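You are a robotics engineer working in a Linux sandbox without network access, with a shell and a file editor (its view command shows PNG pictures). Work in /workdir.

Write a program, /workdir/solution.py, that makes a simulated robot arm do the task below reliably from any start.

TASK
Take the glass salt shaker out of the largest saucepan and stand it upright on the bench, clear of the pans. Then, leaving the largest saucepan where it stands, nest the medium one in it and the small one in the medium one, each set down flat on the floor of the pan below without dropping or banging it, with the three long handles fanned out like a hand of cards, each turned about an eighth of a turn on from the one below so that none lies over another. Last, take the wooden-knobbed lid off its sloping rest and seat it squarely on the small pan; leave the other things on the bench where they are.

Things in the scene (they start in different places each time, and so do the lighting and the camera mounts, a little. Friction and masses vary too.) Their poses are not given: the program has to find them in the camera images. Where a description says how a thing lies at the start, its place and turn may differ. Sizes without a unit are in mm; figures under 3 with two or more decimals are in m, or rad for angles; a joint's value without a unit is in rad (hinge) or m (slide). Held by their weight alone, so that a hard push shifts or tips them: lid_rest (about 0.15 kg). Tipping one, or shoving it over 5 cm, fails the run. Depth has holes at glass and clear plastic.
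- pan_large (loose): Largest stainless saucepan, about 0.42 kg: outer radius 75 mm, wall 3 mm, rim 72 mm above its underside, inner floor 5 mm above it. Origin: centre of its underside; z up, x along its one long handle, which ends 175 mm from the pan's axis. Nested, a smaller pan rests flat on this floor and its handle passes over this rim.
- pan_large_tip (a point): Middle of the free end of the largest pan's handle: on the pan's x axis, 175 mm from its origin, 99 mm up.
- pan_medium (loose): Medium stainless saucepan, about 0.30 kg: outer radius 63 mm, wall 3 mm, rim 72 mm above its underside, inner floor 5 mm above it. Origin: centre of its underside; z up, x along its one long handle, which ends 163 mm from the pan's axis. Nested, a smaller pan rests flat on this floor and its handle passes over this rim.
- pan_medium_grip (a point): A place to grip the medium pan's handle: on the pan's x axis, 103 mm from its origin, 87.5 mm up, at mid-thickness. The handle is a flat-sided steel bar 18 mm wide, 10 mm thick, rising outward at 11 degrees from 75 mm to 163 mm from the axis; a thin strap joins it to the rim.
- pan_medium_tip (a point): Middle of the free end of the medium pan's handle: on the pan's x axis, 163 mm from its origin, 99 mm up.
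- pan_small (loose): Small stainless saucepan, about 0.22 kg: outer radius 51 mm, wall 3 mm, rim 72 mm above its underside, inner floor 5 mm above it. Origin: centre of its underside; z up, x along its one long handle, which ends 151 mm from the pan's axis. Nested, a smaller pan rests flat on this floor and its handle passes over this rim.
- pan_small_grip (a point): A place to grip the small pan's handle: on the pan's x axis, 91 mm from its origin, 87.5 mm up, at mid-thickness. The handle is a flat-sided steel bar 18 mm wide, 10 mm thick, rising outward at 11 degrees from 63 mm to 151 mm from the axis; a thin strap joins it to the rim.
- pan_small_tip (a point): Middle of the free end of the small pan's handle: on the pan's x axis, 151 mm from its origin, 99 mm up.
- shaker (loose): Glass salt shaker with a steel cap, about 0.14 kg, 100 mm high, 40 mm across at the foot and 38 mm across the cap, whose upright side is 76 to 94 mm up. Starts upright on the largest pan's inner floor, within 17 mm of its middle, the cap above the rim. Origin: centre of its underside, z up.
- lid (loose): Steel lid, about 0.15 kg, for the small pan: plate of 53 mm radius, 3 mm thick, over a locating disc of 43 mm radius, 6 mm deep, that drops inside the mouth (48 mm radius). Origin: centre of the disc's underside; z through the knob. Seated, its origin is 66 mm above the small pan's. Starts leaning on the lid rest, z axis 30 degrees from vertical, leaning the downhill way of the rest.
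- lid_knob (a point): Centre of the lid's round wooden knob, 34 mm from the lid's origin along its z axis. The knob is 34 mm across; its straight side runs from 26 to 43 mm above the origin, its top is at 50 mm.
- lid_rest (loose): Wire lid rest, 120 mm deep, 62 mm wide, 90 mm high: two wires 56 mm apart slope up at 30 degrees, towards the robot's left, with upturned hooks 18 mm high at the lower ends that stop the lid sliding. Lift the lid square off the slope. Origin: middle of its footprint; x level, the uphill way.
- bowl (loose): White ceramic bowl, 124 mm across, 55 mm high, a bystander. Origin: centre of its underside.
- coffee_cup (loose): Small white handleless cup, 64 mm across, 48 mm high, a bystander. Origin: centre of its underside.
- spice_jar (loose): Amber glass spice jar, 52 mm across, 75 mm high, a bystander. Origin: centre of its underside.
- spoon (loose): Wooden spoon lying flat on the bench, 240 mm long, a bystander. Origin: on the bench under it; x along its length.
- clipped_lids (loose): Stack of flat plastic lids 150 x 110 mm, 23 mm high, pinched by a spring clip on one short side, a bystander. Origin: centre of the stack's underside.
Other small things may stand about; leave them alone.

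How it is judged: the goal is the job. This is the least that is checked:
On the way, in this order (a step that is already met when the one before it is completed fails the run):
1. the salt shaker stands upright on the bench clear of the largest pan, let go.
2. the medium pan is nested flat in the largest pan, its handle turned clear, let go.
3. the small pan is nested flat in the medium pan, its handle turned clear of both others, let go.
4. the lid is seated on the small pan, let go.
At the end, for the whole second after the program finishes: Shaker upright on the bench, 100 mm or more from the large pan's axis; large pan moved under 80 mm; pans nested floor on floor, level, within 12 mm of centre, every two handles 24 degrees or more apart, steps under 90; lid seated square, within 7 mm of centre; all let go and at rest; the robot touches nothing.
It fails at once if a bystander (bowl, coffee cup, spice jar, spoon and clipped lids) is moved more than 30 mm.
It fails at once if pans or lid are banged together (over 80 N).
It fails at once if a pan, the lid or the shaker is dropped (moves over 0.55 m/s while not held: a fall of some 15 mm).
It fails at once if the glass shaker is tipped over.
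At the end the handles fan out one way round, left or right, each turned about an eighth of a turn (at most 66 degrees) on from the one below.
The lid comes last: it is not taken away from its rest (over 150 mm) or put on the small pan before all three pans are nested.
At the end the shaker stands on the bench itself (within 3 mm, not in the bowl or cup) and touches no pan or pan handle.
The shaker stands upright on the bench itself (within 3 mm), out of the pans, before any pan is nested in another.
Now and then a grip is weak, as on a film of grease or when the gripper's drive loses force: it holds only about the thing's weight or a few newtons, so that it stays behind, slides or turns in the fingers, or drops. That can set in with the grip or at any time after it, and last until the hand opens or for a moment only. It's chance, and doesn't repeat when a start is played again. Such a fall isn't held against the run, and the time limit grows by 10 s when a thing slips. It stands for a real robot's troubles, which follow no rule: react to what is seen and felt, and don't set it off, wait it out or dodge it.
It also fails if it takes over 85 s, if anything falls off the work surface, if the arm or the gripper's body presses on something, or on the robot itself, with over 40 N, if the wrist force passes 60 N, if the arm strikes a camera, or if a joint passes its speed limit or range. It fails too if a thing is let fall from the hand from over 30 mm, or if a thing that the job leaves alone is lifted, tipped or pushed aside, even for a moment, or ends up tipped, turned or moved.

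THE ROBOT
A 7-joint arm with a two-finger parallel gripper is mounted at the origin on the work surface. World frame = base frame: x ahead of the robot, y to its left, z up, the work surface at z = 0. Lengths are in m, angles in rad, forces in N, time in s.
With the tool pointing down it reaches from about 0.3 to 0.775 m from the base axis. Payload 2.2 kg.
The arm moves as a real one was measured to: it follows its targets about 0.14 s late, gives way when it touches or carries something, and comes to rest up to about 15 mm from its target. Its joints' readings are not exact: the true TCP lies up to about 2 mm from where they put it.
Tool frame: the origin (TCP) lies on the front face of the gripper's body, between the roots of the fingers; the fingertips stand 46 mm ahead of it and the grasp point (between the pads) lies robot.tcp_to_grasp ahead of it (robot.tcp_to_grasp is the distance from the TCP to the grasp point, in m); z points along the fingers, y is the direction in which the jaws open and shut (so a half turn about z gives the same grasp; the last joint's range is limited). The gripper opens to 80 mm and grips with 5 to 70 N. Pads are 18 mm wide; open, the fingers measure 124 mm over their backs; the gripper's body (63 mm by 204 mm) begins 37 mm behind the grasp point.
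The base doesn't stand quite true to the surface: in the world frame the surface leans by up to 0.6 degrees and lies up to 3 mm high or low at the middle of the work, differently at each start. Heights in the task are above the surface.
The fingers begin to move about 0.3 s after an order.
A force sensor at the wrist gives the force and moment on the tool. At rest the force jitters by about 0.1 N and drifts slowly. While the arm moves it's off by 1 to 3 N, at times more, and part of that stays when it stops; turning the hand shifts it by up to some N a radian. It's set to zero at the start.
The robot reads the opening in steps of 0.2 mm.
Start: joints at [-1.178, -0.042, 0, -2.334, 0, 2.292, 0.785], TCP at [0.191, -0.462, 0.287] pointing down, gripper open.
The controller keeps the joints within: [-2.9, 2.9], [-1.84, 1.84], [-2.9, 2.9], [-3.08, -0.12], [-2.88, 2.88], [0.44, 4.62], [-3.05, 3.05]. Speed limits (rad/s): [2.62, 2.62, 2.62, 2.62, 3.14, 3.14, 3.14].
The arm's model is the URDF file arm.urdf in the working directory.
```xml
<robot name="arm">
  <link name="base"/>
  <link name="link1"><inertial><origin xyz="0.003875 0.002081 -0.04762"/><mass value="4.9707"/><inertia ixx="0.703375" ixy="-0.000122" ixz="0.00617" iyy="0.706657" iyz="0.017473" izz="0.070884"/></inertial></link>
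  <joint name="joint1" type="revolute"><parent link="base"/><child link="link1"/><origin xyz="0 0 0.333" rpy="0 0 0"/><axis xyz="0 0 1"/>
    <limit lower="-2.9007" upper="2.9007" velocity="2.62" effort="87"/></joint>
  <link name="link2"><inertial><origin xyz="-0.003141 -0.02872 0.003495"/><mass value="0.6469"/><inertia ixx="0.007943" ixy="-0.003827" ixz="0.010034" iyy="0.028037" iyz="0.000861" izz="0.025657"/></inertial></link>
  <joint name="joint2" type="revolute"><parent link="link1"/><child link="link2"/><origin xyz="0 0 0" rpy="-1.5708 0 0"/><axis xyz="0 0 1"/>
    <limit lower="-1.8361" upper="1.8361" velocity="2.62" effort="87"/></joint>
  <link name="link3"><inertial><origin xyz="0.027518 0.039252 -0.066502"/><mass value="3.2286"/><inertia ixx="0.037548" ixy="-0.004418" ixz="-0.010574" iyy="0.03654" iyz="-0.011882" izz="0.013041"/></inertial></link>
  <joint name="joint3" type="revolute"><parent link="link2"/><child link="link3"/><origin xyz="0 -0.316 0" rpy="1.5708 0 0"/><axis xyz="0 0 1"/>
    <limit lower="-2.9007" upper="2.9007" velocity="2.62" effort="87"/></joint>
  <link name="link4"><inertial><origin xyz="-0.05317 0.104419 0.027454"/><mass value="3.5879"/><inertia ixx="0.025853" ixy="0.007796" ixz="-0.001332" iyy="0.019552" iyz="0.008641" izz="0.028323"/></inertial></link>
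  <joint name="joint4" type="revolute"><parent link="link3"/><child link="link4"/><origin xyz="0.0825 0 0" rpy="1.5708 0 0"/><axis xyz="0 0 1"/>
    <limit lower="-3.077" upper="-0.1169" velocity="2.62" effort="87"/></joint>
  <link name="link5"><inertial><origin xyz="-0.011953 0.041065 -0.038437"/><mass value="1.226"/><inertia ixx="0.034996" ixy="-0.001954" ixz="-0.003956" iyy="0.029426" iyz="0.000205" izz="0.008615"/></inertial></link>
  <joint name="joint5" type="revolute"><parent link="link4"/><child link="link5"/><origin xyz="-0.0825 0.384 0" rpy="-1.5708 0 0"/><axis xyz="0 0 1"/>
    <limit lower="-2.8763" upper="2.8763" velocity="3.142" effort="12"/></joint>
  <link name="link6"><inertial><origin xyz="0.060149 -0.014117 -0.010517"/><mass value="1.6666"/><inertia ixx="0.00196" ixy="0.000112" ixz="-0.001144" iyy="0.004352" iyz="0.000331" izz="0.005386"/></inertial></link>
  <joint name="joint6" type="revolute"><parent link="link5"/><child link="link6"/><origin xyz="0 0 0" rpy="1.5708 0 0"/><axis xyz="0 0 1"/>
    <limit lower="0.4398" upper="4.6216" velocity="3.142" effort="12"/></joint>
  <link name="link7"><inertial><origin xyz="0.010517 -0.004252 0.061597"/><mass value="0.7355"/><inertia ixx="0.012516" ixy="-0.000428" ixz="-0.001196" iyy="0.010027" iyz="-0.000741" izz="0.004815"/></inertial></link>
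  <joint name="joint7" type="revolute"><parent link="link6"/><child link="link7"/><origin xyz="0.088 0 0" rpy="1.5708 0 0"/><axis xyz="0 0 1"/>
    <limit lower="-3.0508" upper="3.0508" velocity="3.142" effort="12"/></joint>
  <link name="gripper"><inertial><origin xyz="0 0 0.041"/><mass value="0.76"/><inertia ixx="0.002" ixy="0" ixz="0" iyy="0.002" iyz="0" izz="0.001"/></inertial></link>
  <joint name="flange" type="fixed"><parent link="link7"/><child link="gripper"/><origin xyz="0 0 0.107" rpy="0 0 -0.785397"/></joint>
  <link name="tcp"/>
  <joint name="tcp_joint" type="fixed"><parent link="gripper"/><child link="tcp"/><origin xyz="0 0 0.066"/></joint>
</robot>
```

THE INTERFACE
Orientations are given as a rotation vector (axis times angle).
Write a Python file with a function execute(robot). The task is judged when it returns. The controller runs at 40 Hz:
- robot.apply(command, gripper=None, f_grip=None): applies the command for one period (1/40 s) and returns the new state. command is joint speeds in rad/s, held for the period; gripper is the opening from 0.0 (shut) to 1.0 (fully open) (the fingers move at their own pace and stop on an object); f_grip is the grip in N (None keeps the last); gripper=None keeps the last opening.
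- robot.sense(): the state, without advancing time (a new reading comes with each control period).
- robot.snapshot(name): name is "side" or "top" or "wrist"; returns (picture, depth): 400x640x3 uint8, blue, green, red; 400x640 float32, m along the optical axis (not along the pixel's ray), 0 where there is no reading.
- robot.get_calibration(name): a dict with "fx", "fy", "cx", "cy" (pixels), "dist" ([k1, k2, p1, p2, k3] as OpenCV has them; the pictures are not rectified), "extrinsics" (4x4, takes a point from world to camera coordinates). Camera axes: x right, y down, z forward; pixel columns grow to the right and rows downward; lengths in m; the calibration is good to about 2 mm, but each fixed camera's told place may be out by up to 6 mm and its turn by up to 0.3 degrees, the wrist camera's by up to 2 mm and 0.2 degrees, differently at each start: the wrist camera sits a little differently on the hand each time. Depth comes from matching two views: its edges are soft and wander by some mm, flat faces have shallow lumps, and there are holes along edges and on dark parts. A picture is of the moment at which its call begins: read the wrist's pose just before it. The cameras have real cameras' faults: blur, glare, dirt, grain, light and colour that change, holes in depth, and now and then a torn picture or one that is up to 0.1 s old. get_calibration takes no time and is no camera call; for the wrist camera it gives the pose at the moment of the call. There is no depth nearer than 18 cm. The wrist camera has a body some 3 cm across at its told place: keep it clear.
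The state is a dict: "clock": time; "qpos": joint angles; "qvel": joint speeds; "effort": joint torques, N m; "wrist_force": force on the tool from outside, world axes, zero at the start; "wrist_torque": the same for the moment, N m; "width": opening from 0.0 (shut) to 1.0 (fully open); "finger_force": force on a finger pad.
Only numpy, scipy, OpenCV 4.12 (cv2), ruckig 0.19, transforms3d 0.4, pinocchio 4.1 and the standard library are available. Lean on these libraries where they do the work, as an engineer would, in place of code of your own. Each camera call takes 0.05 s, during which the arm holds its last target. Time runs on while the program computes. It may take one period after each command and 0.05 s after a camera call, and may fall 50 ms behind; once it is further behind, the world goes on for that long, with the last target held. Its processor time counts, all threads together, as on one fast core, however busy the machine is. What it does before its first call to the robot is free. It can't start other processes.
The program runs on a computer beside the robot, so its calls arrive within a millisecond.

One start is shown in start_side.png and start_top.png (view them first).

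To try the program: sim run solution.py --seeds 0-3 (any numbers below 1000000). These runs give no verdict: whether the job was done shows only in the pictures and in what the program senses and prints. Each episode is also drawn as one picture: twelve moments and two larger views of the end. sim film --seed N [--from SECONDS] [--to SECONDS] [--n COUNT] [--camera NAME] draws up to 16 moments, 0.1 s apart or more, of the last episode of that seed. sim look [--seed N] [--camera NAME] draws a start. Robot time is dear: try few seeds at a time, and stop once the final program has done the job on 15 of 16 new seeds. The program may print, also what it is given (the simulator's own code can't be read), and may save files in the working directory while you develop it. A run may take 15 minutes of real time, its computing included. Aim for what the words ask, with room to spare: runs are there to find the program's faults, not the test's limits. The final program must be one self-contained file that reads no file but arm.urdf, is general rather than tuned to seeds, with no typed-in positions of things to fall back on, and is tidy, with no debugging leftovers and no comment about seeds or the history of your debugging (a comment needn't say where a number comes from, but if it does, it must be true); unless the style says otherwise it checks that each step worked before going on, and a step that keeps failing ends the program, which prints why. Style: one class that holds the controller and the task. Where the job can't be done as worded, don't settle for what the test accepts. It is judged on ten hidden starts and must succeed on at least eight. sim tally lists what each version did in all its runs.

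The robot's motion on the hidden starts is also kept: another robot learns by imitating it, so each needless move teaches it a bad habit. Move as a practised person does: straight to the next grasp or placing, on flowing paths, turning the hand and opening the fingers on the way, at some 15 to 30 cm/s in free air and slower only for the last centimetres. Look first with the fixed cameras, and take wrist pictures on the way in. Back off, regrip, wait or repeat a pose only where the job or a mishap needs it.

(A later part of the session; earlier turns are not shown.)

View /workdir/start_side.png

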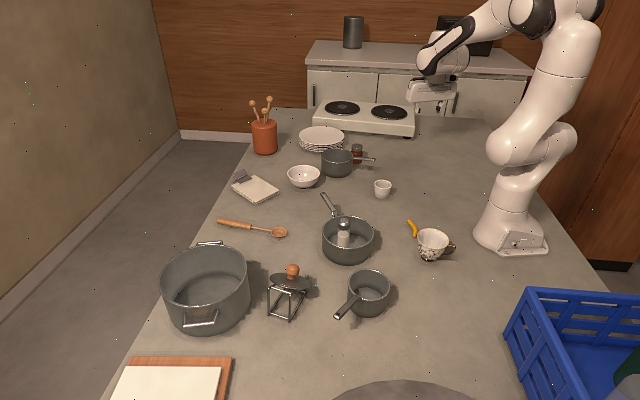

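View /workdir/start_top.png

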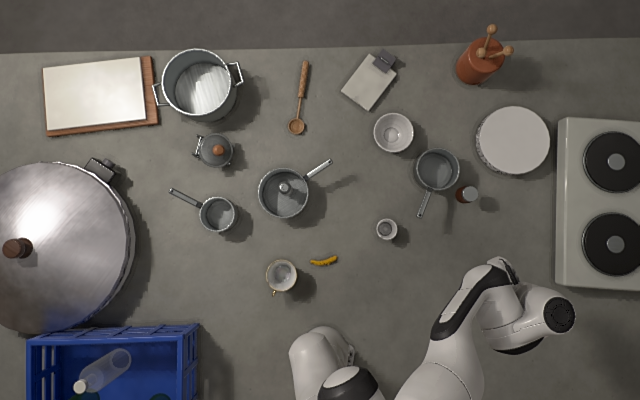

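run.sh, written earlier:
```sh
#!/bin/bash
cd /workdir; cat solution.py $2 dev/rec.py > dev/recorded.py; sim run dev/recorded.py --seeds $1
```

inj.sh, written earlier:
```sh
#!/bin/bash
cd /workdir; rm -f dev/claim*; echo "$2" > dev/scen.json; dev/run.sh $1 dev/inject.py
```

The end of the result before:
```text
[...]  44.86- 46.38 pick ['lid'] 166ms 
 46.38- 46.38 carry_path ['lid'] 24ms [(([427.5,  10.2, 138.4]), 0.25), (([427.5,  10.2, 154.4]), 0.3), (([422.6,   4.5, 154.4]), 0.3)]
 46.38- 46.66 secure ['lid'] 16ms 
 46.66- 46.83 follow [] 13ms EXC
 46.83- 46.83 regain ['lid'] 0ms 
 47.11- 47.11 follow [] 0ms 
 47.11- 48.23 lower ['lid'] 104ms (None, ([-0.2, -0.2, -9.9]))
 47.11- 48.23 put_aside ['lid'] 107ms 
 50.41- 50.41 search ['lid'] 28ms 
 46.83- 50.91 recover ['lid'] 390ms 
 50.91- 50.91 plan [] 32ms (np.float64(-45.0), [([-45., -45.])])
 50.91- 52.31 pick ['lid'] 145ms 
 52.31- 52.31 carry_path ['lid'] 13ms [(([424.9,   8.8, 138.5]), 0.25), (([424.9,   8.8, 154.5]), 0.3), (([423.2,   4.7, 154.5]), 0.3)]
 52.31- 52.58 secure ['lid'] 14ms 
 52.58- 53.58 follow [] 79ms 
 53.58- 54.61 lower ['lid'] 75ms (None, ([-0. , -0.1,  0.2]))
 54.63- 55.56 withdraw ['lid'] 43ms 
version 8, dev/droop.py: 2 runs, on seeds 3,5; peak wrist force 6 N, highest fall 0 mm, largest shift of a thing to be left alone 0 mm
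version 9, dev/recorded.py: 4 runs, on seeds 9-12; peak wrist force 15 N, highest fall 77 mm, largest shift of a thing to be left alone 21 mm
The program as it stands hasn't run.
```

```bash
cd /workdir && grep "fit \['lid" ev/r20.txt | head -8 | cut -c1-130; head -2 ev/r20.txt | cut -c1-400; python3 dev/plot.py 20 32.5 40; sim film --seed 9 --from 34.4 --to 35.9 --n 12 --camera wrist
```

View /workdir/dev/a.png

```text
 33.77- 33.77 fit ['lid'] 10ms (681, ([665.5, 253.3,  55.3, -77.7,  28.9,   6.3]))
 33.87- 33.87 fit ['lid'] 18ms (968, ([656.2, 237.9,  55.6, -76.7,  29. ,   6.8]))
 33.97- 33.97 fit ['lid'] 16ms (928, ([664.9, 253.5,  53.4, -77.5,  29.2,   6.5]))
 34.07- 34.07 fit ['lid'] 10ms (920, ([665.5, 252.7,  53.6, -77.5,  29.4,   6.5]))
 37.04- 37.04 fit ['lid'] 9ms (756, ([656. , 239.2,  55.4, -76.8,  29.3,   6.9]))
 37.04- 37.04 fit ['lid'] 8ms (806, ([655.9, 239. ,  55.3, -77.1,  29.4,   6.7]))
 37.12- 37.12 fit ['lid'] 9ms (817, ([655.9, 239.1,  55.3, -77. ,  29.4,   6.8]))
 37.22- 37.22 fit ['lid'] 15ms (804, ([656.2, 239. ,  55.2, -76.8,  29.4,   6.9]))
  0.14-  0.52 survey [] 820ms [([440. ,  12. ,   4.9,  50. ,   0. ,   0. ]), ([ 360. , -316. ,    6.9,  320. ,    0. ,    0. ]), ([384. , 396. ,   3.4,  28. ,   0. ,   0. ]), ([436. ,  36. ,   9.8,   0. ,   0. ,   0. ]), ([663.6, 243. ,  64. , -70. ,  28.2,  10.3])]
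  0.52-  0.77 plan [] 408ms (np.float64(-45.0), [([-67.5, -67.5]), ([-40.,   5.]), ([ 28., -40.]), ([-45., -45.])])
picture: /workdir/pics/part_8_9.png
```

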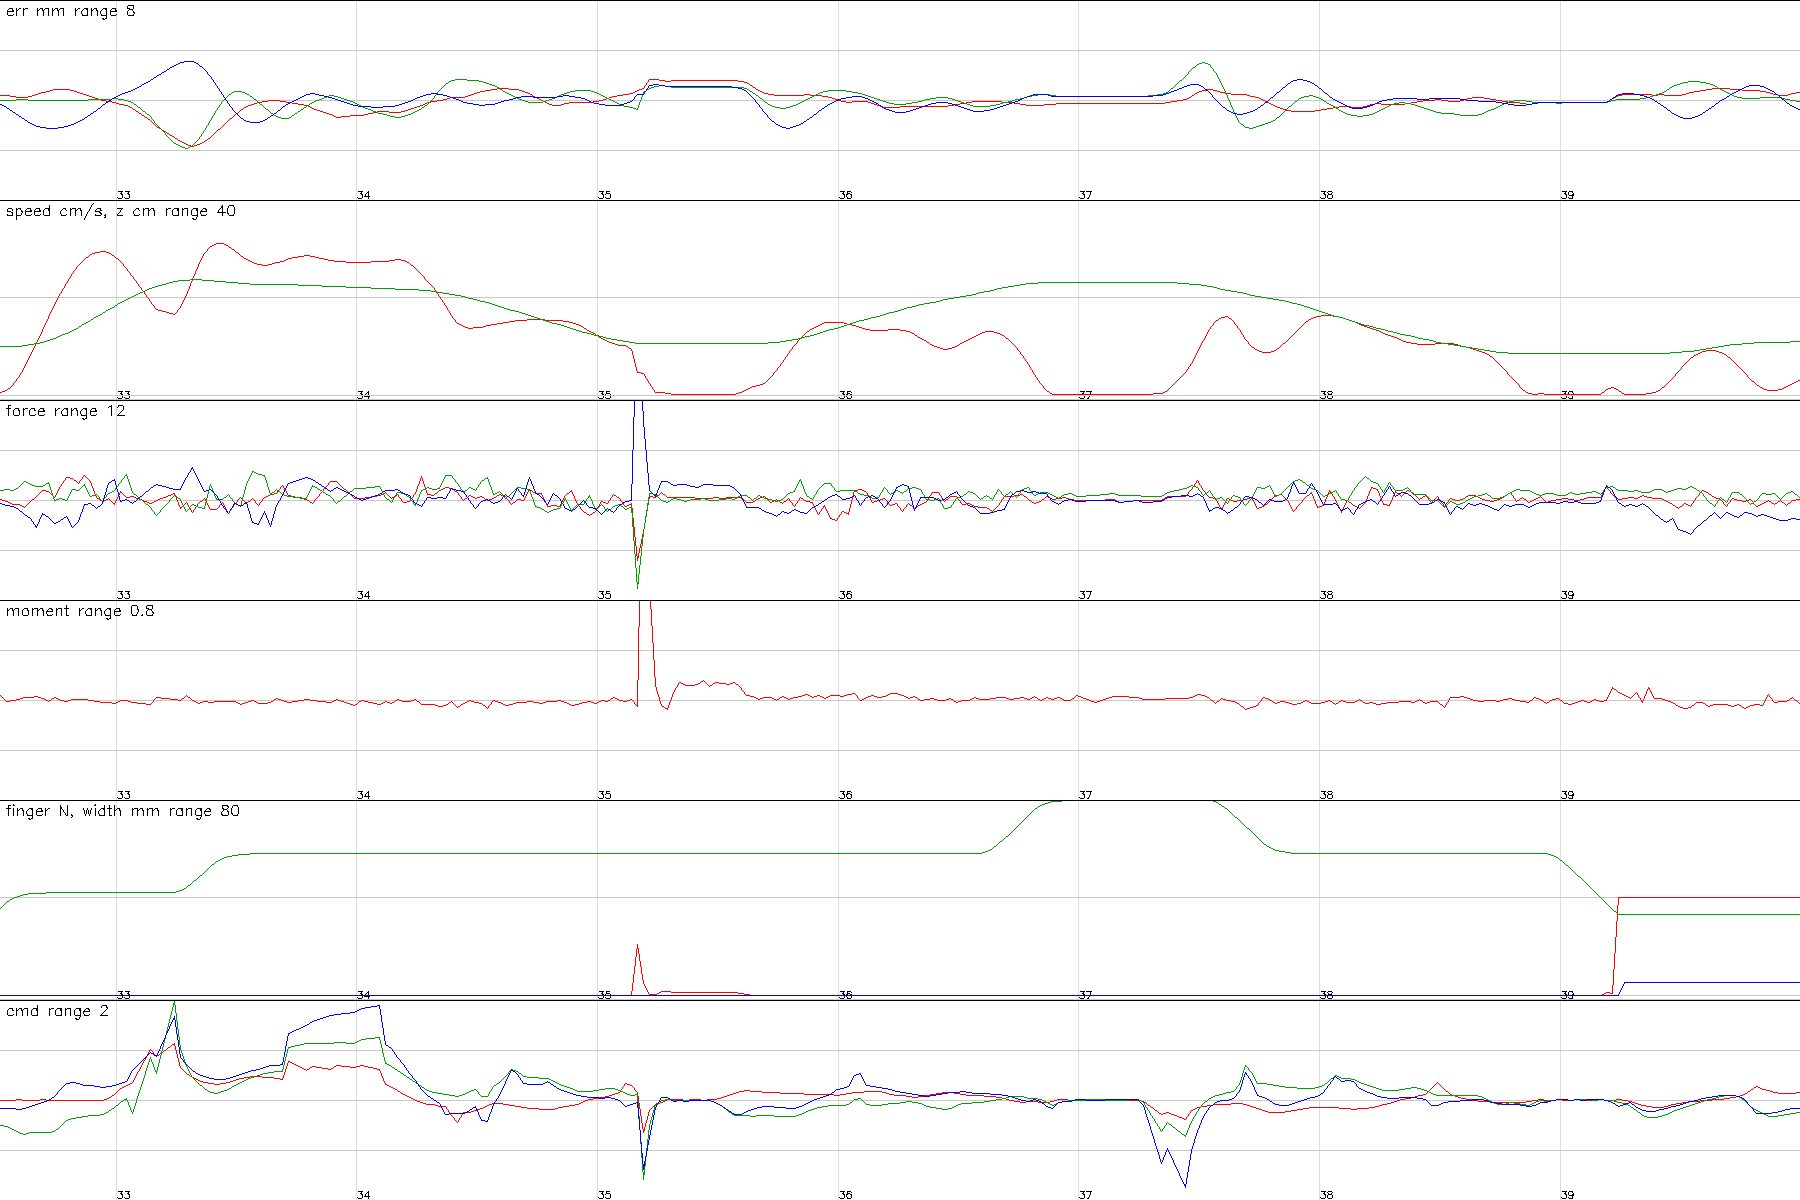

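```bash
cd /workdir && cat > dev/stale.py <<'E'
import sys; sys.path.insert(0,'.')
from solution import *
from armsim import Fake
import pickle
c=PanNester(Fake())
for k in sys.argv[1:]:
    L=pickle.load(open(f'runs/r{k}.pkl','rb')); seqs=[]
    for i,n,p0,res in L['fits']:
        s,p=res; st=L['pics'][i][1]
        if not s: continue
        x=c.kinematics(st['qpos'])[0]; J=c.jacobian(st['qpos'],c.tcp)@st['qvel']; v=J[:3]+np.cross(J[3:],p[:3]-x)
        for q in seqs:
            if q[0][0]==n and st['clock']-q[-1][1]<.3: q.append((n,st['clock'],p[:3],v)); break
        else: seqs.append([(n,st['clock'],p[:3],v)])
    out=[]
    for q in seqs:
        sp=np.mean([np.linalg.norm(a[3]) for a in q])
        if sp<.03: continue
        ref=min(q,key=lambda a:a[2]@q[0][3])[2]
        out.append(f"{q[0][0][:2]}@{sp:.2f}:"+','.join(f"{(a[2]-ref)@a[3]/(a[3]@a[3])*1e3:.0f}" for a in q))
    print(k,*out)
E
python3 dev/stale.py 5 6 7 8 10 11 13 14 15 16 17 18 19 20
```

```text
5 la@0.28:0,1 sh@0.28:1,0 sh@0.18:0,2 me@0.28:1,0 me@0.20:0,1 sm@0.44:0,0 sm@0.23:0,31,1 li@0.28:1,80,0 li@0.18:0,0
6 la@0.29:0,0 sh@0.28:0,1 sh@0.20:0,33,1 me@0.25:1,0 me@0.19:1,0 sm@0.25:0,0 sm@0.20:0,36,0 li@0.25:0,0 li@0.16:0,0
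7 la@0.28:1,0 sh@0.29:1,0 sh@0.10:1,0 me@0.17:1,0 me@0.18:0,1 sm@0.33:0,0 sm@0.18:76,2,0 li@0.20:1,0 li@0.09:0,38,51,-62
8 la@0.28:0,0 sh@0.28:0,1 sh@0.20:1,0 me@0.14:0,-0 me@0.20:46,0,-0 sm@0.27:0,0 sm@0.22:36,0,1 li@0.25:0,0 li@0.14:0,0
10 la@0.28:0,0 sh@0.28:0,2 sh@0.22:0,31,0 me@0.24:0,0 me@0.20:45,0,0 sm@0.49:0,-0,0
11 sh@0.28:1,0 la@0.27:1,0,0 sh@0.19:0,1 me@0.27:0,71,0 me@0.18:0,1 sm@0.25:0,1 sm@0.21:0,0 li@0.25:0,0 li@0.16:0,0
13 la@0.28:1,0 sh@0.28:1,0 sh@0.19:0,0 me@0.33:72,0,69,1 me@0.18:45,0,1 sm@0.25:0,2,3 sm@0.21:0,0 li@0.24:1,33,0 li@0.03:0,-4 li@0.16:0,0
14 la@0.30:0,0 sh@0.29:0,0 sh@0.19:0,0 me@0.27:0,1 me@0.20:73,0,0 sm@0.31:0,0 li@0.27:0,1 li@0.12:0,49,3
15 la@0.27:0,42,2 sh@0.28:1,44,0 sh@0.17:0,0 me@0.41:0,0 me@0.18:45,0,1 sm@0.30:0,0 sm@0.20:0,45,0 li@0.28:0,1
16 la@0.28:0,0 sh@0.28:0,0 sh@0.18:0,0 me@0.29:1,0 me@0.19:0,-1 sm@0.49:45,0,1 sm@0.18:0,2 li@0.27:0,1 li@0.12:0,38,2
17 la@0.27:0,2,1 sh@0.28:1,0 sh@0.19:0,1 me@0.21:3,0 me@0.17:0,0 sm@0.26:0,35,0 sm@0.18:0,1 li@0.26:0,2 li@0.07:0,3
18 la@0.27:1,0 sh@0.27:0,1 sh@0.19:0,1 me@0.32:0,0 me@0.21:1,0 sm@0.25:0,0 sm@0.20:76,0,0 li@0.28:1,0 li@0.09:0,37,49,-69
19 la@0.28:1,0 sh@0.27:1,0 sh@0.21:46,47,2,0 me@0.15:1,0 me@0.22:86,0,36,1 sm@0.26:0,0
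20 la@0.28:0,0 sh@0.27:0,0 sh@0.19:0,0 me@0.32:0,1 me@0.18:0,0 sm@0.25:0,68,33,33 sm@0.21:0,0 li@0.27:64,0,67,67 li@0.12:75,0,0
```

```bash
cd /workdir && PYTHONPATH=dev:$PYTHONPATH python3 - <<'E'
from ed import *
between("    def measure","    def align_maps",'''    def measure(self, things, pictures=8):
        """Fix poses from three or more wrist pictures, moving on meanwhile.
        Returns the last view, or None if a thing wasn't seen well enough."""
        fits = {thing: [] for thing in things}
        for count in range(1, pictures + 1):
            view = self.wrist_view()
            q = self.state["qpos"]
            velocity, spin = np.split(self.jacobian(q, self.tcp) @ self.state["qvel"], 2)
            hand = self.kinematics(q)[0]
            for thing in list(fits):
                support, pose = self.fit(thing, thing.pose, view)
                self.tick()
                if support:
                    fits[thing].append((pose, velocity + np.cross(spin, pose[:3] - hand), spin))
                pose = self.freshest(fits[thing]) if count >= 3 else None
                if pose is not None:
                    thing.pose = np.r_[pose[:4], pose[4:] * (np.linalg.norm(pose[4:]) > LEVEL)]
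                    del fits[thing]
            if not fits:
                return view
        return None

    @staticmethod
    def freshest(fits):
        """A late picture puts a thing further on along the camera's way. Given (pose, camera's
        velocity, camera's spin) for each picture, returns the pose that accounts for most of the
        others as being the same or late; None if it accounts for no other."""
        def accounts_for(pose, other, velocity, spin):
            apart = other - pose
            late = np.clip(apart[:3] @ velocity / (velocity @ velocity + 1e-6), 0, 0.11)
            return (np.linalg.norm(apart[:3] - late * velocity) < 0.0012 + 0.25 * late * np.linalg.norm(velocity)
                    and np.abs(apart[3:]).max() < 0.05 + late * np.linalg.norm(spin))

        counts = [sum(accounts_for(pose, *fit) for fit in fits) for pose, _, _ in fits]
        if max(counts, default=0) < 2:
            return None
        return np.mean([fit[0] for fit, count in zip(fits, counts)
                        if count == max(counts) and accounts_for(fit[0], *fits[np.argmax(counts)])], axis=0)

''')
rep("self.time_left() < 1.05 and","self.time_left() < 1.1 and")
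rep("for out in (0.034, 0.048)]","for out in (0.034, 0.048, 0.066, 0.084)]")
rep("""            options = [(0.5 * rank + 15 * upright, Hold(point, yaw, upright), turns)
                       for (rank, point), yaw, upright
                       in product(enumerate(thing.grips), half_turns, (0.0, 0.35))]
""","""            # The grips far out on the handle are kept for a pan that has had a mishap.
            grips = thing.grips if self.tries[thing] else thing.grips[:2]
            options = [(0.5 * rank ** 2 + 15 * upright, Hold(point, yaw, upright), turns)
                       for (rank, point), yaw, upright
                       in product(enumerate(grips), half_turns, (0.0, 0.35))]
""")
rep("""            penalty += tightness(hand, pick)
""","""            penalty += tightness(hand, pick)
            penalty += 20 * sum(np.linalg.norm(pick[:3] - other[:3]) < 0.008
                                and abs(np.sin(pick[3] - other[3])) < 0.2 for other in self.blocked)
""")
rep("""                self.halt()
                raise Mishap(thing, "was in the fingers' way")""","""                self.halt()
                self.blocked.append(grasp)
                raise Mishap(thing, "was in the fingers' way")""")
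rep("""        self.tries = dict""","""        self.blocked = []                         # grasps that the fingers couldn't get down to
        self.tries = dict""")
rep("MOST_DROOP = np.radians(25)","MOST_DROOP = np.radians(32)")
save()
E
cat > dev/t10.py <<'E'
import sys; sys.path.insert(0,'.')
from solution import *
from armsim import Fake
import pickle
np.set_printoptions(precision=1,suppress=True,linewidth=220)
c=PanNester(Fake())
for k in sys.argv[1:]:
    L=pickle.load(open(f'runs/r{k}.pkl','rb')); seqs=[]
    for i,n,p0,(s,p) in L['fits']:
        st=L['pics'][i][1]
        if not s: continue
        x=c.kinematics(st['qpos'])[0]; J=c.jacobian(st['qpos'],c.tcp)@st['qvel']; v=J[:3]+np.cross(J[3:],p[:3]-x); e=(n,st['clock'],(p,v,J[3:]))
        for q in seqs:
            if q[0][0]==n and st['clock']-q[-1][1]<.3: q.append(e); break
        else: seqs.append([e])
    for q in seqs:
        f=[a[2] for a in q]
        if len(f)<3 or np.linalg.norm(f[0][1])<.03: continue
        r=c.freshest(f[:3]); print(k,q[0][0],None if r is None else [round(float((a[0]-r)[:3]@a[1]/np.linalg.norm(a[1])*1e3),1) for a in f])
E
python3 dev/t10.py 5 6 7 8 10 11 13 14 15 16 17 18 19 20
```

```text
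5 small pan [-0.1, 5.9, 0.2]
5 lid [0.1, 22.3, -0.1]
6 shaker [-0.1, 5.3, 0.1]
6 small pan [0.0, 6.1, -0.2]
7 small pan [15.3, 0.2, -0.2]
7 lid [0.0, 4.6, 1.4, -0.1]
8 medium pan [9.5, -0.0, -0.0]
8 small pan [8.8, -0.1, 0.1]
10 shaker [-0.0, 7.0, 0.0]
10 medium pan [10.2, 0.0, 0.0]
10 small pan [-0.1, -0.1, 0.1]
11 large pan [0.2, 0.0, -0.0]
11 medium pan [-0.0, 18.1, 0.0]
13 medium pan [24.2, 0.0, 22.3, 0.3]
13 medium pan [9.2, -0.1, 0.1]
13 small pan [0.0, 0.5, 0.8]
13 lid [0.1, 7.9, -0.1]
14 medium pan [16.6, -0.1, 0.0]
14 lid [-0.1, 5.9, 0.0]
15 large pan [-0.2, 10.9, 0.2]
15 shaker [0.1, 12.0, -0.1]
15 medium pan [9.0, -0.1, 0.1]
15 small pan [0.0, 8.0, 0.2]
16 small pan [23.8, -0.2, 0.2]
16 lid [-0.0, 4.5, 0.0]
17 large pan [-0.4, 0.1, -0.1]
17 small pan [-0.0, 9.1, 0.0]
18 small pan [15.2, 0.0, -0.0]
18 lid [0.0, 4.5, 1.4, -0.1]
19 shaker [9.5, 7.1, 0.0, -0.4]
19 medium pan [17.5, 0.0, 8.2, 0.2]
20 small pan [0.0, 17.2, 8.2, 8.2]
20 lid [17.9, 0.0, 17.9, 17.6]
20 lid [15.3, 0.0, -0.0]
```

```bash
cd /workdir && PYTHONPATH=dev:$PYTHONPATH python3 - <<'E'
from ed import *
rep("""        if not (self.gripping_firmly(thing) and -hold.upright < MOST_DROOP
                and self.reachable(self.hand_for(goal, hold))):
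            return False
""","""        end, hand = self.hand_for(goal, hold), self.hand_outline(thing.width + FINGER_ROOM)
        if not (self.gripping_firmly(thing) and -hold.upright < MOST_DROOP and self.reachable(end)
                and self.clearance(self.obstacles(thing, self.poses()), hand, end) > 0.012):
            return False
""")
save()
E
dev/inj.sh 13-16 '[[["medium pan","blip5",1.2],["small pan","blip2",1.0]],[["shaker","grease",0.0],["small pan","blip3",1.3],["lid","blip6",1.4]],[["medium pan","drop",0.7],["small pan","grease",0.0]],[["medium pan","blip3",0.35],["lid","drop",1.3]]]'; for k in 21 22 23 24; do echo == $k; grep -v " fit " ev/r$k.txt | grep "see_hold\|lower\|regain" | cut -c1-150 ; done; sim tally | tail -2
```

```text
seed 13: ran (32.68 s, 0.71 s of it while the program computed)
  peaks (forces smoothed over 0.04 s; joint_speed as a share of its limit): {'wrist_N': 4.95, 'joint_speed': 0.67}
  printed:
    scenario [['shaker', 'grease', 0.0], ['small pan', 'blip3', 1.3], ['lid', 'blip6', 1.4]]
    At 19.0 s the small pan was held too weakly.
    record 21 pics 28 final (from large): [  0.8  -1.2   5.4 -45.6] [  2.3  -1.9  10.4 -91. ] [ 81.7 181.2   0.3 -88. ] [  2.2  -2.8  76.1 142. ]
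seed 14: ran (48.8 s, 1.05 s of it while the program computed)
  peaks (forces smoothed over 0.04 s; joint_speed as a share of its limit): {'wrist_N': 17.99, 'joint_speed': 0.52}
  printed:
    scenario [['medium pan', 'blip3', 0.35], ['lid', 'drop', 1.3]]
    At 10.4 s the medium pan was held too weakly.
    At 36.0 s the lid slipped out of the fingers.
    At 40.0 s the lid was in the fingers' way.
    record 24 pics 49 final (from large): [ 0.2 -0.2  5.  45.2] [ 0.1 -1.6  9.9 90.9] [138.2 -21.3   0.5 -87.8] [   1.5   -2.7   75.6 -163.6]
seed 15: ran (32.89 s, 0.99 s of it while the program computed)
  peaks (forces smoothed over 0.04 s; joint_speed as a share of its limit): {'wrist_N': 4.69, 'joint_speed': 0.4}
  printed:
    scenario [['medium pan', 'blip5', 1.2], ['small pan', 'blip2', 1.0]]
    At 12.2 s the medium pan was held too weakly.
    At 20.7 s the small pan was held too weakly.
    record 22 pics 29 final (from large): [ 1.2  1.3  5.3 45. ] [ 1.9  3.3 10.4 89.4] [-137.8    6.3   -1.2  -10. ] [  0.6   4.   75.4 -90. ]
seed 16: ran (46.61 s, 1.28 s of it while the program computed)
  peaks (forces smoothed over 0.04 s; joint_speed as a share of its limit): {'wrist_N': 9.15, 'joint_speed': 0.67}
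  printed:
    scenario [['medium pan', 'drop', 0.7], ['small pan', 'grease', 0.0]]
    At 11.3 s the medium pan slipped out of the fingers.
    At 22.8 s the small pan turned in the fingers.
    record 23 pics 44 final (from large): [  0.1  -0.3   5.3 -44.7] [  0.6  -0.5  10.1 -88.7] [-97.7 136.3  -0.9   2. ] [  0.7  -0.8  75.8 -78. ]
seed 13 drawn, picture: /workdir/pics/film_38_13.png
seed 14 drawn, picture: /workdir/pics/film_38_14.png
seed 15 drawn, picture: /workdir/pics/film_38_15.png
seed 16 drawn, picture: /workdir/pics/film_38_16.png
4 run
== 21
  4.94-  6.32 lower ['shaker'] 82ms (None, ([-0.1,  0. , -1.1]))
 11.16- 12.53 lower ['medium pan'] 114ms (None, ([ 0. , -0.2,  0.9]))
 18.98- 19.11 see_hold ['small pan'] 114ms (([1.4, 1.5, 0. ]), np.float64(-11.022983960854784))
 17.83- 19.11 regain ['small pan'] 190ms 
 20.61- 22.48 lower ['small pan'] 119ms (None, ([ 0.2,  0.2, -0.4]))
 28.81- 29.91 lower ['lid'] 85ms (None, ([-0.4,  0.2, -0.3]))
== 22
  5.05-  6.28 lower ['shaker'] 88ms (None, ([ 0.3, -0.6,  1.9]))
 10.87- 10.94 lower ['medium pan'] 9ms ('EXC', ([-95.9, 185.1,  92. ]))
 12.14- 12.32 see_hold ['medium pan'] 165ms (([ 1.4, -1.3,  0. ]), np.float64(-11.42747457877935))
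 10.94- 12.32 regain ['medium pan'] 241ms 
 13.12- 14.85 lower ['medium pan'] 126ms (None, ([0. , 0.5, 0.7]))
 20.69- 20.82 see_hold ['small pan'] 119ms (([ 1.8, -0.9,  0. ]), np.float64(-4.673588799787174))
 19.54- 20.82 regain ['small pan'] 183ms 
 21.54- 23.22 lower ['small pan'] 109ms (None, ([-0.4,  0.5,  0.3]))
 28.92- 30.12 lower ['lid'] 67ms (None, ([-0.4, -0. , -2. ]))
== 23
  5.04-  6.39 lower ['shaker'] 76ms (None, ([-0.8,  0.3, -1.5]))
 10.98- 11.31 regain ['medium pan'] 24ms EXC
 17.15- 18.45 lower ['medium pan'] 74ms (None, ([-0.1, -0.1,  0.4]))
 22.75- 22.75 regain ['small pan'] 0ms 
 24.50- 24.62 see_hold ['small pan'] 122ms (([ 2.1, -0.2,  0. ]), np.float64(-54.49838194042567))
 34.86- 36.28 lower ['small pan'] 103ms (None, ([ 0.1,  0.4, -0.4]))
 42.76- 43.73 lower ['lid'] 80ms (None, ([-0.2,  0. ,  0.3]))
== 24
  4.91-  6.21 lower ['shaker'] 100ms (None, ([ 0. , -0.4, -0.6]))
 10.38- 10.38 regain ['medium pan'] 0ms 
 12.05- 12.22 see_hold ['medium pan'] 243ms (([-2.4, -1.3,  0. ]), np.float64(-2.9321733139563246))
 21.75- 23.07 lower ['medium pan'] 72ms (None, ([-0.2,  0.5, -0.4]))
 28.10- 29.60 lower ['small pan'] 116ms (None, ([-0.2, -0.2, -1. ]))
 35.95- 35.95 regain ['lid'] 0ms 
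 44.92- 45.98 lower ['lid'] 83ms (None, ([ 0.5, -0.1, -0.7]))
version 10, dev/recorded.py: 4 runs, on seeds 13-16; peak wrist force 18 N, highest fall 74 mm, largest shift of a thing to be left alone 1 mm
The program as it stands hasn't run.
```

```bash
cd /workdir && awk '$1+0>35.5' ev/r24.txt | cut -c1-140 | grep -v "(0, " | head -50; sim film --seed 14 --from 37.6 --to 41 --n 12 --camera wrist
```

```text
 35.95- 35.95 regain ['lid'] 0ms 
 38.35- 38.35 fit ['lid'] 26ms (938, ([550.6,  64. ,   0.4, -75.7,  -0.2,  -0.5]))
 38.35- 38.35 fit ['lid'] 19ms (964, ([550.6,  64.1,   0.4, -75.7,  -0.2,  -0.5]))
 38.35- 38.35 search ['lid'] 53ms 
 38.42- 38.42 fit ['lid'] 20ms (926, ([550.7,  64.2,   0.5, -75.7,  -0.2,  -0.5]))
 38.52- 38.52 fit ['lid'] 11ms (948, ([550.7,  63.9,   0.4, -75.7,  -0.2,  -0.6]))
 38.62- 38.62 fit ['lid'] 23ms (937, ([550.6,  64.1,   0.4, -75.7,  -0.2,  -0.7]))
 35.95- 38.65 recover ['lid'] 348ms 
 38.65- 38.65 plan [] 47ms (np.float64(45.0), [([22.5, 22.5])])
 38.73- 38.73 fit ['lid'] 18ms (945, ([550.8,  64.2,   0.4, -75.7,  -0.3,  -0.6]))
 38.83- 38.83 fit ['lid'] 18ms (934, ([550.5,  63.9,   0.3, -75.7,  -0.2,  -0.8]))
 38.92- 38.92 fit ['lid'] 10ms (920, ([550.4,  63.8,   0.4, -75.7,  -0.2,  -0.7]))
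 38.65- 39.95 pick ['lid'] 173ms EXC
 41.60- 41.60 fit ['lid'] 18ms (898, ([550.8,  63.4,   0.4, -75.7,  -0.2,  -0.7]))
 41.60- 41.60 fit ['lid'] 12ms (906, ([550.8,  63.5,   0.4, -75.7,  -0.2,  -0.7]))
 41.60- 41.60 search ['lid'] 40ms 
 41.67- 41.67 fit ['lid'] 20ms (925, ([550.8,  63.7,   0.3, -75.7,   0. ,  -0.7]))
 41.77- 41.77 fit ['lid'] 18ms (852, ([550.6,  63.6,   0.4, -75.7,  -0.1,  -0.7]))
 41.88- 41.88 fit ['lid'] 17ms (883, ([550.6,  63.9,   0.4, -75.7,  -0.2,  -0.7]))
 39.95- 41.90 recover ['lid'] 304ms 
 41.90- 41.90 plan [] 35ms (np.float64(45.0), [([67.5, 67.5])])
 41.98- 41.98 fit ['lid'] 22ms (927, ([551. ,  63.5,   0.4, -75.7,  -0. ,  -0.7]))
 42.08- 42.08 fit ['lid'] 20ms (890, ([550.6,  63.8,   0.4, -75.7,  -0.1,  -0.6]))
 42.17- 42.17 fit ['lid'] 10ms (878, ([550.7,  63.3,   0.4, -75.7,   0. ,  -0.5]))
 41.90- 43.67 pick ['lid'] 224ms 
 43.67- 43.67 carry_path ['lid'] 47ms [(([550.8,  63.5, 145.9]), 0.5), (([434.2,  -5.8, 145.9]), 0.5)]
 43.67- 43.95 secure ['lid'] 20ms 
 43.95- 44.92 follow [] 73ms 
 44.92- 45.98 lower ['lid'] 83ms (None, ([ 0.5, -0.1, -0.7]))
 46.00- 46.92 withdraw ['lid'] 74ms 
 47.15- 47.15 fit ['lid'] 24ms (940, ([435. ,  -6.4,  82.8, -75.7,   0. ,  -0.4]))
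 47.25- 47.25 fit ['lid'] 10ms (903, ([435.5,  -6.8,  75.7, -75.7,   0.2,  -0.5]))
 47.35- 47.35 fit ['lid'] 18ms (916, ([435.7,  -6.4,  77.1, -75.7,  -0. ,  -0.4]))
picture: /workdir/pics/part_9_14.png
```

View /workdir/pics/part_9_14.png

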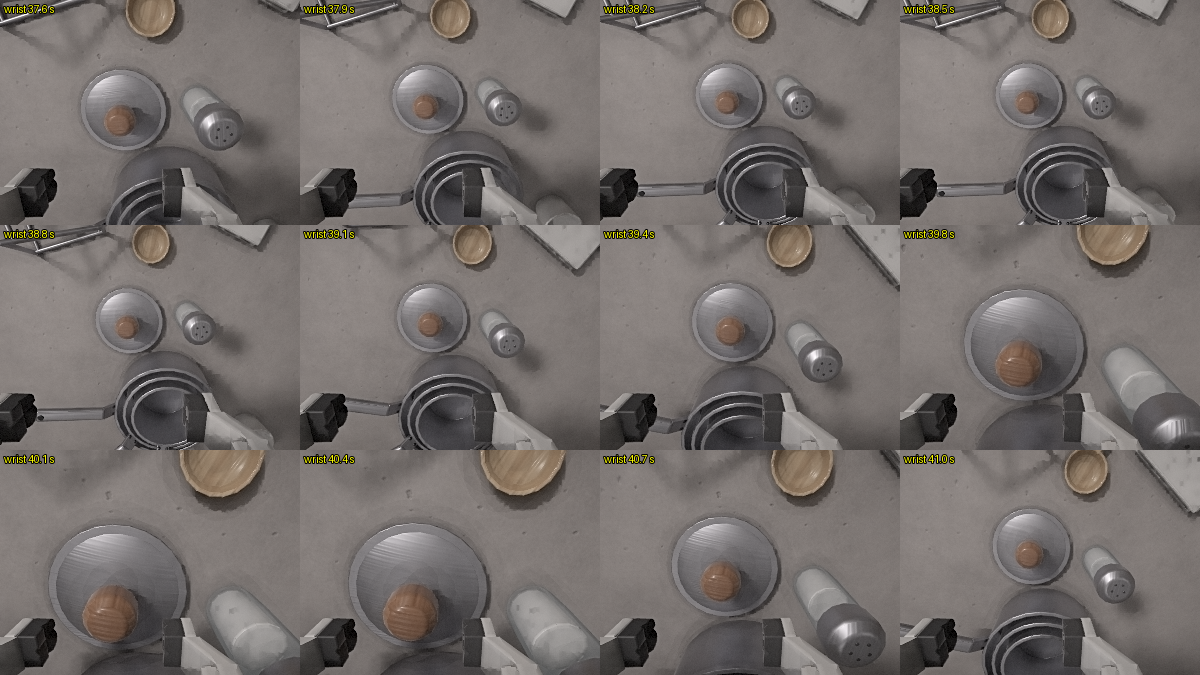

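```bash
cd /workdir && cat > dev/t11.py <<'E'
import sys; sys.path.insert(0,'.')
from solution import *
from armsim import Fake
import pickle
np.set_printoptions(precision=1,suppress=True,linewidth=220)
c=PanNester(Fake()); L=pickle.load(open('runs/r24.pkl','rb')); c.clutter=L['clutter']; c.bench=L['bench']
for t in c.things: t.pose=L['final'][t.name]
goal=c.lid.pose.copy(); c.lid.pose=np.array([.5506,.064,.0004,-1.32,0,0]); tree=c.obstacles(c.lid,c.poses()); h=c.hand_outline(.058)
for p,hold,a,b in c.ways_to_move(c.lid,c.poses(),goal): print(round(p,1),np.degrees([a[3],b[3]]),round(c.clearance(tree,h,a)*1e3,1),round(c.clearance(tree,h,b)*1e3,1))
E
python3 dev/t11.py
```

```text
24.1 [-112.5 -112.5] 2.8 17.8
23.7 [-90. -90.] 2.4 17.6
27.8 [-67.5 -67.5] 0.8 18.6
26.4 [-45. -45.] 1.3 18.8
27.3 [-22.5 -22.5] 1.0 18.8
26.5 [0. 0.] 1.2 19.0
22.0 [22.5 22.5] 2.9 18.7
25.5 [45. 45.] 1.6 18.7
22.5 [67.5 67.5] 2.8 17.8
23.7 [90. 90.] 2.4 17.6
25.8 [112.5 112.5] 1.5 18.6
25.9 [135. 135.] 1.5 18.8
27.3 [157.5 157.5] 1.0 18.8
26.5 [180. 180.] 1.2 19.0
22.0 [202.5 202.5] 2.9 18.7
```

```bash
cd /workdir && PYTHONPATH=dev:$PYTHONPATH python3 - <<'E'
from ed import *
rep("""    def barely_lifted(self):
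        moved = self.planned() - self.picked_at
        return np.linalg.norm(moved[:2]) < 0.03 and moved[2] < 0.04
""","""    def barely_lifted(self, height=0.04):
        moved = self.planned() - self.picked_at
        return np.linalg.norm(moved[:2]) < 0.03 and moved[2] < height
""")
rep("        if self.barely_lifted() and not (thing.has_handle","        if self.barely_lifted(0.07) and not (thing.has_handle")
rep("""            return (np.linalg.norm(apart[:3] - late * velocity) < 0.0012 + 0.25 * late * np.linalg.norm(velocity)
""","""            shift = late * velocity
            return (np.linalg.norm(apart[:3] - shift) < 0.0012 + 0.25 * np.linalg.norm(shift)
""")
rep("""        return np.mean([fit[0] for fit, count in zip(fits, counts)
                        if count == max(counts) and accounts_for(fit[0], *fits[np.argmax(counts)])], axis=0)
""","""        best = fits[np.argmax(counts)]
        return np.mean([pose for (pose, _, _), count in zip(fits, counts)
                        if count == max(counts) and accounts_for(pose, *best)], axis=0)
""")
rep("""        solid = thing.points[(facing > 0.3) & (thing.points[:, 2] > (0.08 if thing is self.shaker else 0))]
""","""        lowest = 0.08 if thing is self.shaker else 0.0  # only the shaker's cap gives depth
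        solid = thing.points[(facing > 0.3) & (thing.points[:, 2] > lowest)]
""")
rep("""        if thing.has_handle and not thing.pose[4:].any() and self.planned()[2] > self.picked_at[2] + 0.018:
""","""        aloft = self.planned()[2] > self.picked_at[2] + 0.018
        if aloft and thing.has_handle and not thing.pose[4:].any():
""")
rep("""            hand = self.hand_for(np.r_[spot, self.bench @ [*spot, 1], yaw - self.hold.yaw, 0, 0], self.hold)
""","""            standing = np.r_[spot, self.bench @ [*spot, 1], yaw - self.hold.yaw, 0, 0]
            hand = self.hand_for(standing, self.hold)
""")
rep("""INSPECT_HEIGHT = 0.24  # from here the bench stands out behind a pan in the hand
VIEW_RISE = 0.125  # hand this far above a grip: the wrist camera has depth on the thing
""","""VIEW_RISE = 0.125  # hand this far above a grip: the wrist camera has depth on the thing
INSPECT_HEIGHT = 0.24  # hand this high: a pan in it stands out against the bench
""")
save()
E
awk 'length>106{print FILENAME":"FNR": "length}' solution.py; python3 - <<'E'
import re,ast
s=open('/workdir/solution.py').read()
names=re.findall(r'def (\w+)',s)+re.findall(r'\b([A-Z_]{3,})\b',s)+re.findall(r'self\.(\w+)',s)
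print({n for n in names if len(re.findall(r'\b'+n+r'\b',s))<2})
E
wc -l solution.py; sim run solution.py --seeds 100-103
```

```text
solution.py:598: 108
solution.py:914: 108
{'LOCAL_WORLD_ALIGNED', 'ICP', 'execute'}
1260 solution.py
seed 100: ran (36.23 s, 1.61 s of it while the program computed)
  peaks (forces smoothed over 0.04 s; joint_speed as a share of its limit): {'wrist_N': 6.28, 'joint_speed': 0.65}
  printed:
    At 11.5 s the medium pan was held too weakly.
seed 101: ran (35.84 s, 0.69 s of it while the program computed)
  peaks (forces smoothed over 0.04 s; joint_speed as a share of its limit): {'wrist_N': 6.65, 'joint_speed': 0.38}
  printed:
    At 11.2 s the medium pan was held too weakly.
seed 102: ran (30.14 s, 1.27 s of it while the program computed)
  peaks (forces smoothed over 0.04 s; joint_speed as a share of its limit): {'wrist_N': 6.11, 'joint_speed': 0.49}
seed 103: ran (31.14 s, 1.42 s of it while the program computed)
  peaks (forces smoothed over 0.04 s; joint_speed as a share of its limit): {'wrist_N': 5.75, 'joint_speed': 0.54}
seed 100 drawn, picture: /workdir/pics/film_42_100.png
seed 101 drawn, picture: /workdir/pics/film_42_101.png
seed 102 drawn, picture: /workdir/pics/film_42_102.png
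seed 103 drawn, picture: /workdir/pics/film_42_103.png
4 run
```

View /workdir/pics/film_42_100.png

```bash
cd /workdir && cat > dev/ends.py <<'E'
import sys,cv2,numpy as np
cv2.imwrite('dev/a.png',np.vstack([cv2.imread(f)[675:] for f in sys.argv[1:]]))
E
python3 dev/ends.py pics/film_42_10[123].png; sim tally | tail -2
```

View /workdir/dev/a.png

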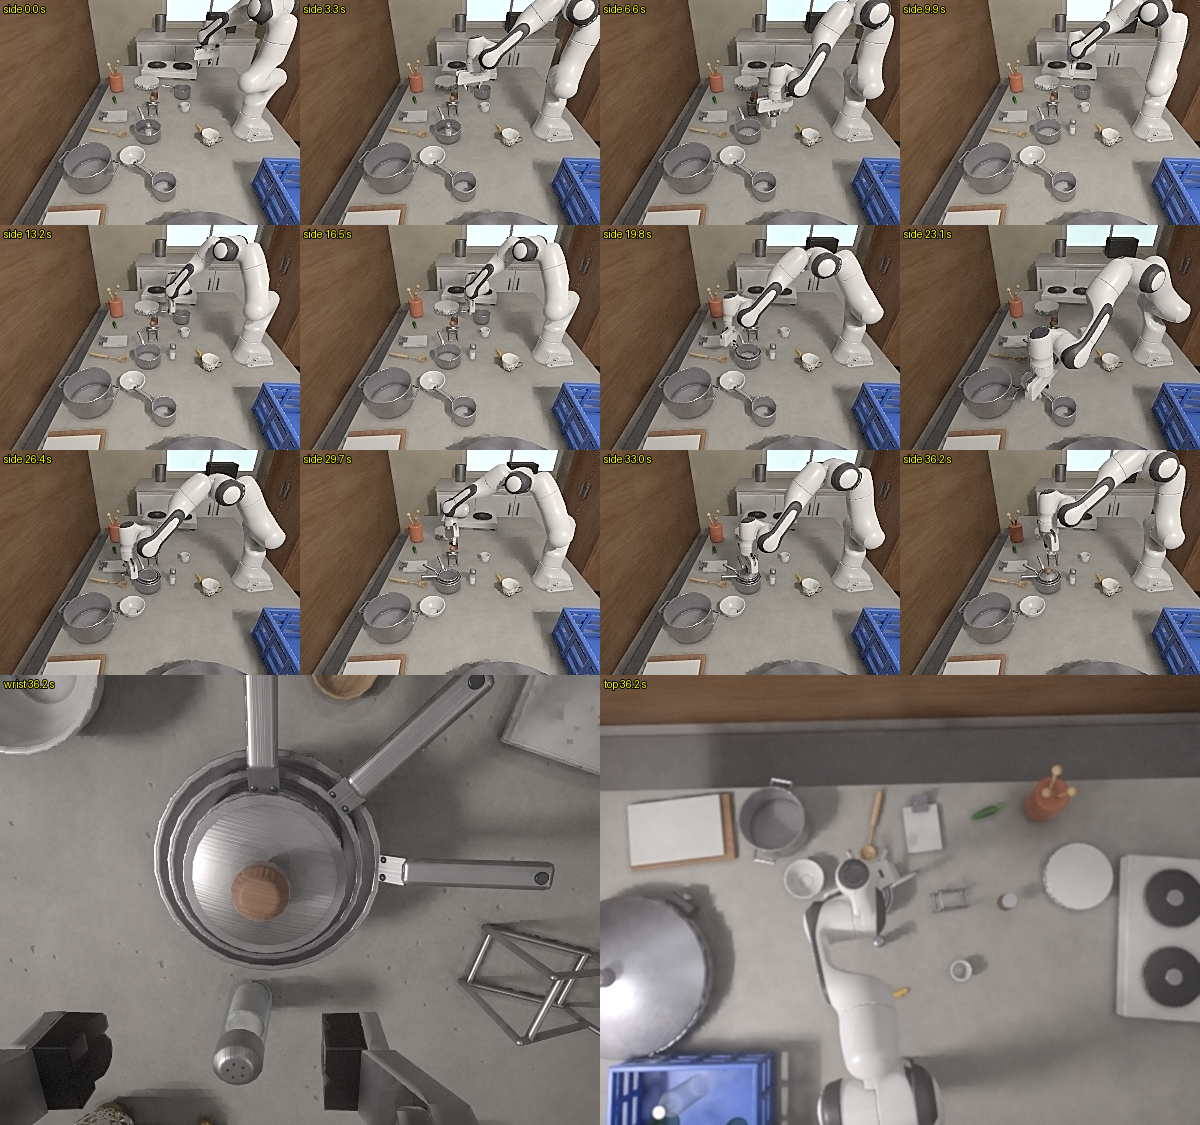

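```text
version 10, dev/recorded.py: 4 runs, on seeds 13-16; peak wrist force 18 N, highest fall 74 mm, largest shift of a thing to be left alone 1 mm
version 11, solution.py as it stands: 4 runs, on seeds 100-103; peak wrist force 7 N, highest fall 0 mm, largest shift of a thing to be left alone 2 mm
```

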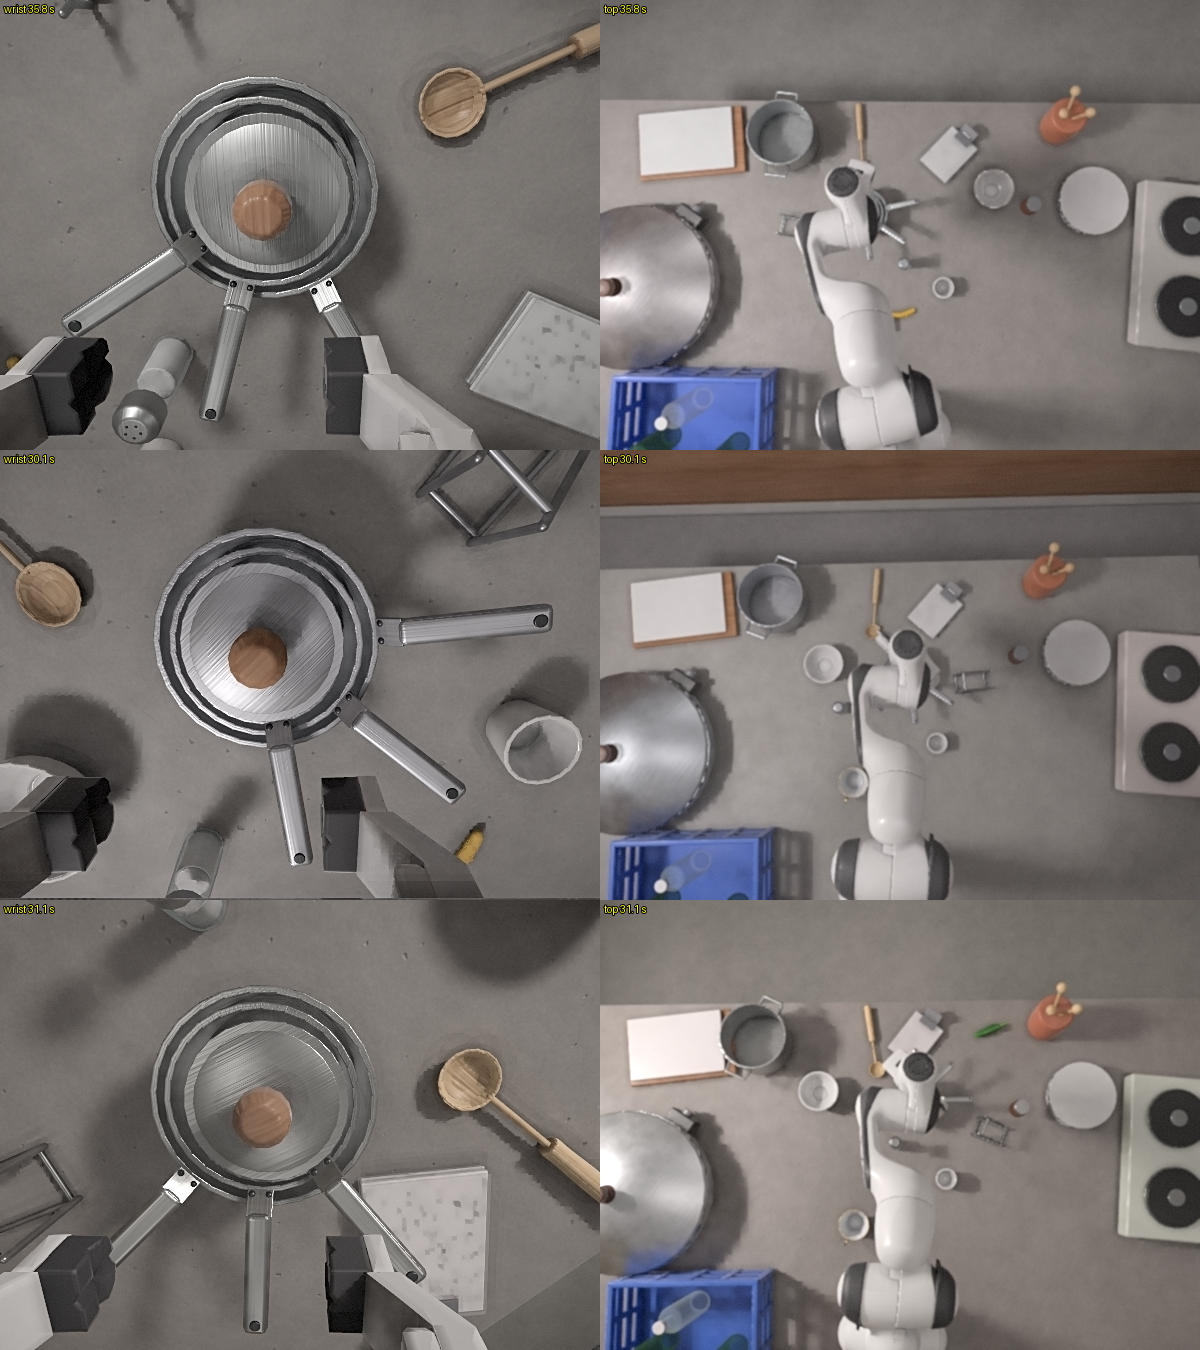

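```bash
cd /workdir && dev/run.sh 100-101; python3 dev/dips.py 25 26
```

```text
seed 100: ran (29.42 s, 0.47 s of it while the program computed)
  peaks (forces smoothed over 0.04 s; joint_speed as a share of its limit): {'wrist_N': 5.79, 'joint_speed': 0.65}
  printed:
    record 25 pics 30 final (from large): [ 0.5 -0.6  5.4 44.7] [-0.4 -2.6 10.3 89.1] [-139.4  -31.9    0.1   68.4] [-1.7 -2.9 75.8 -1.6]
seed 101: ran (31.12 s, 0.68 s of it while the program computed)
  peaks (forces smoothed over 0.04 s; joint_speed as a share of its limit): {'wrist_N': 6.51, 'joint_speed': 0.36}
  printed:
    record 26 pics 27 final (from large): [  1.1  -0.5   4.9 -44.3] [  2.4  -1.1   9.8 -88.4] [-153.6 -128.    -1.8   79.5] [  5.7  -1.   75.8 -20.5]
seed 100 drawn, picture: /workdir/pics/film_44_100.png
seed 101 drawn, picture: /workdir/pics/film_44_101.png
2 run
25 grips 4
26 grips 4
```

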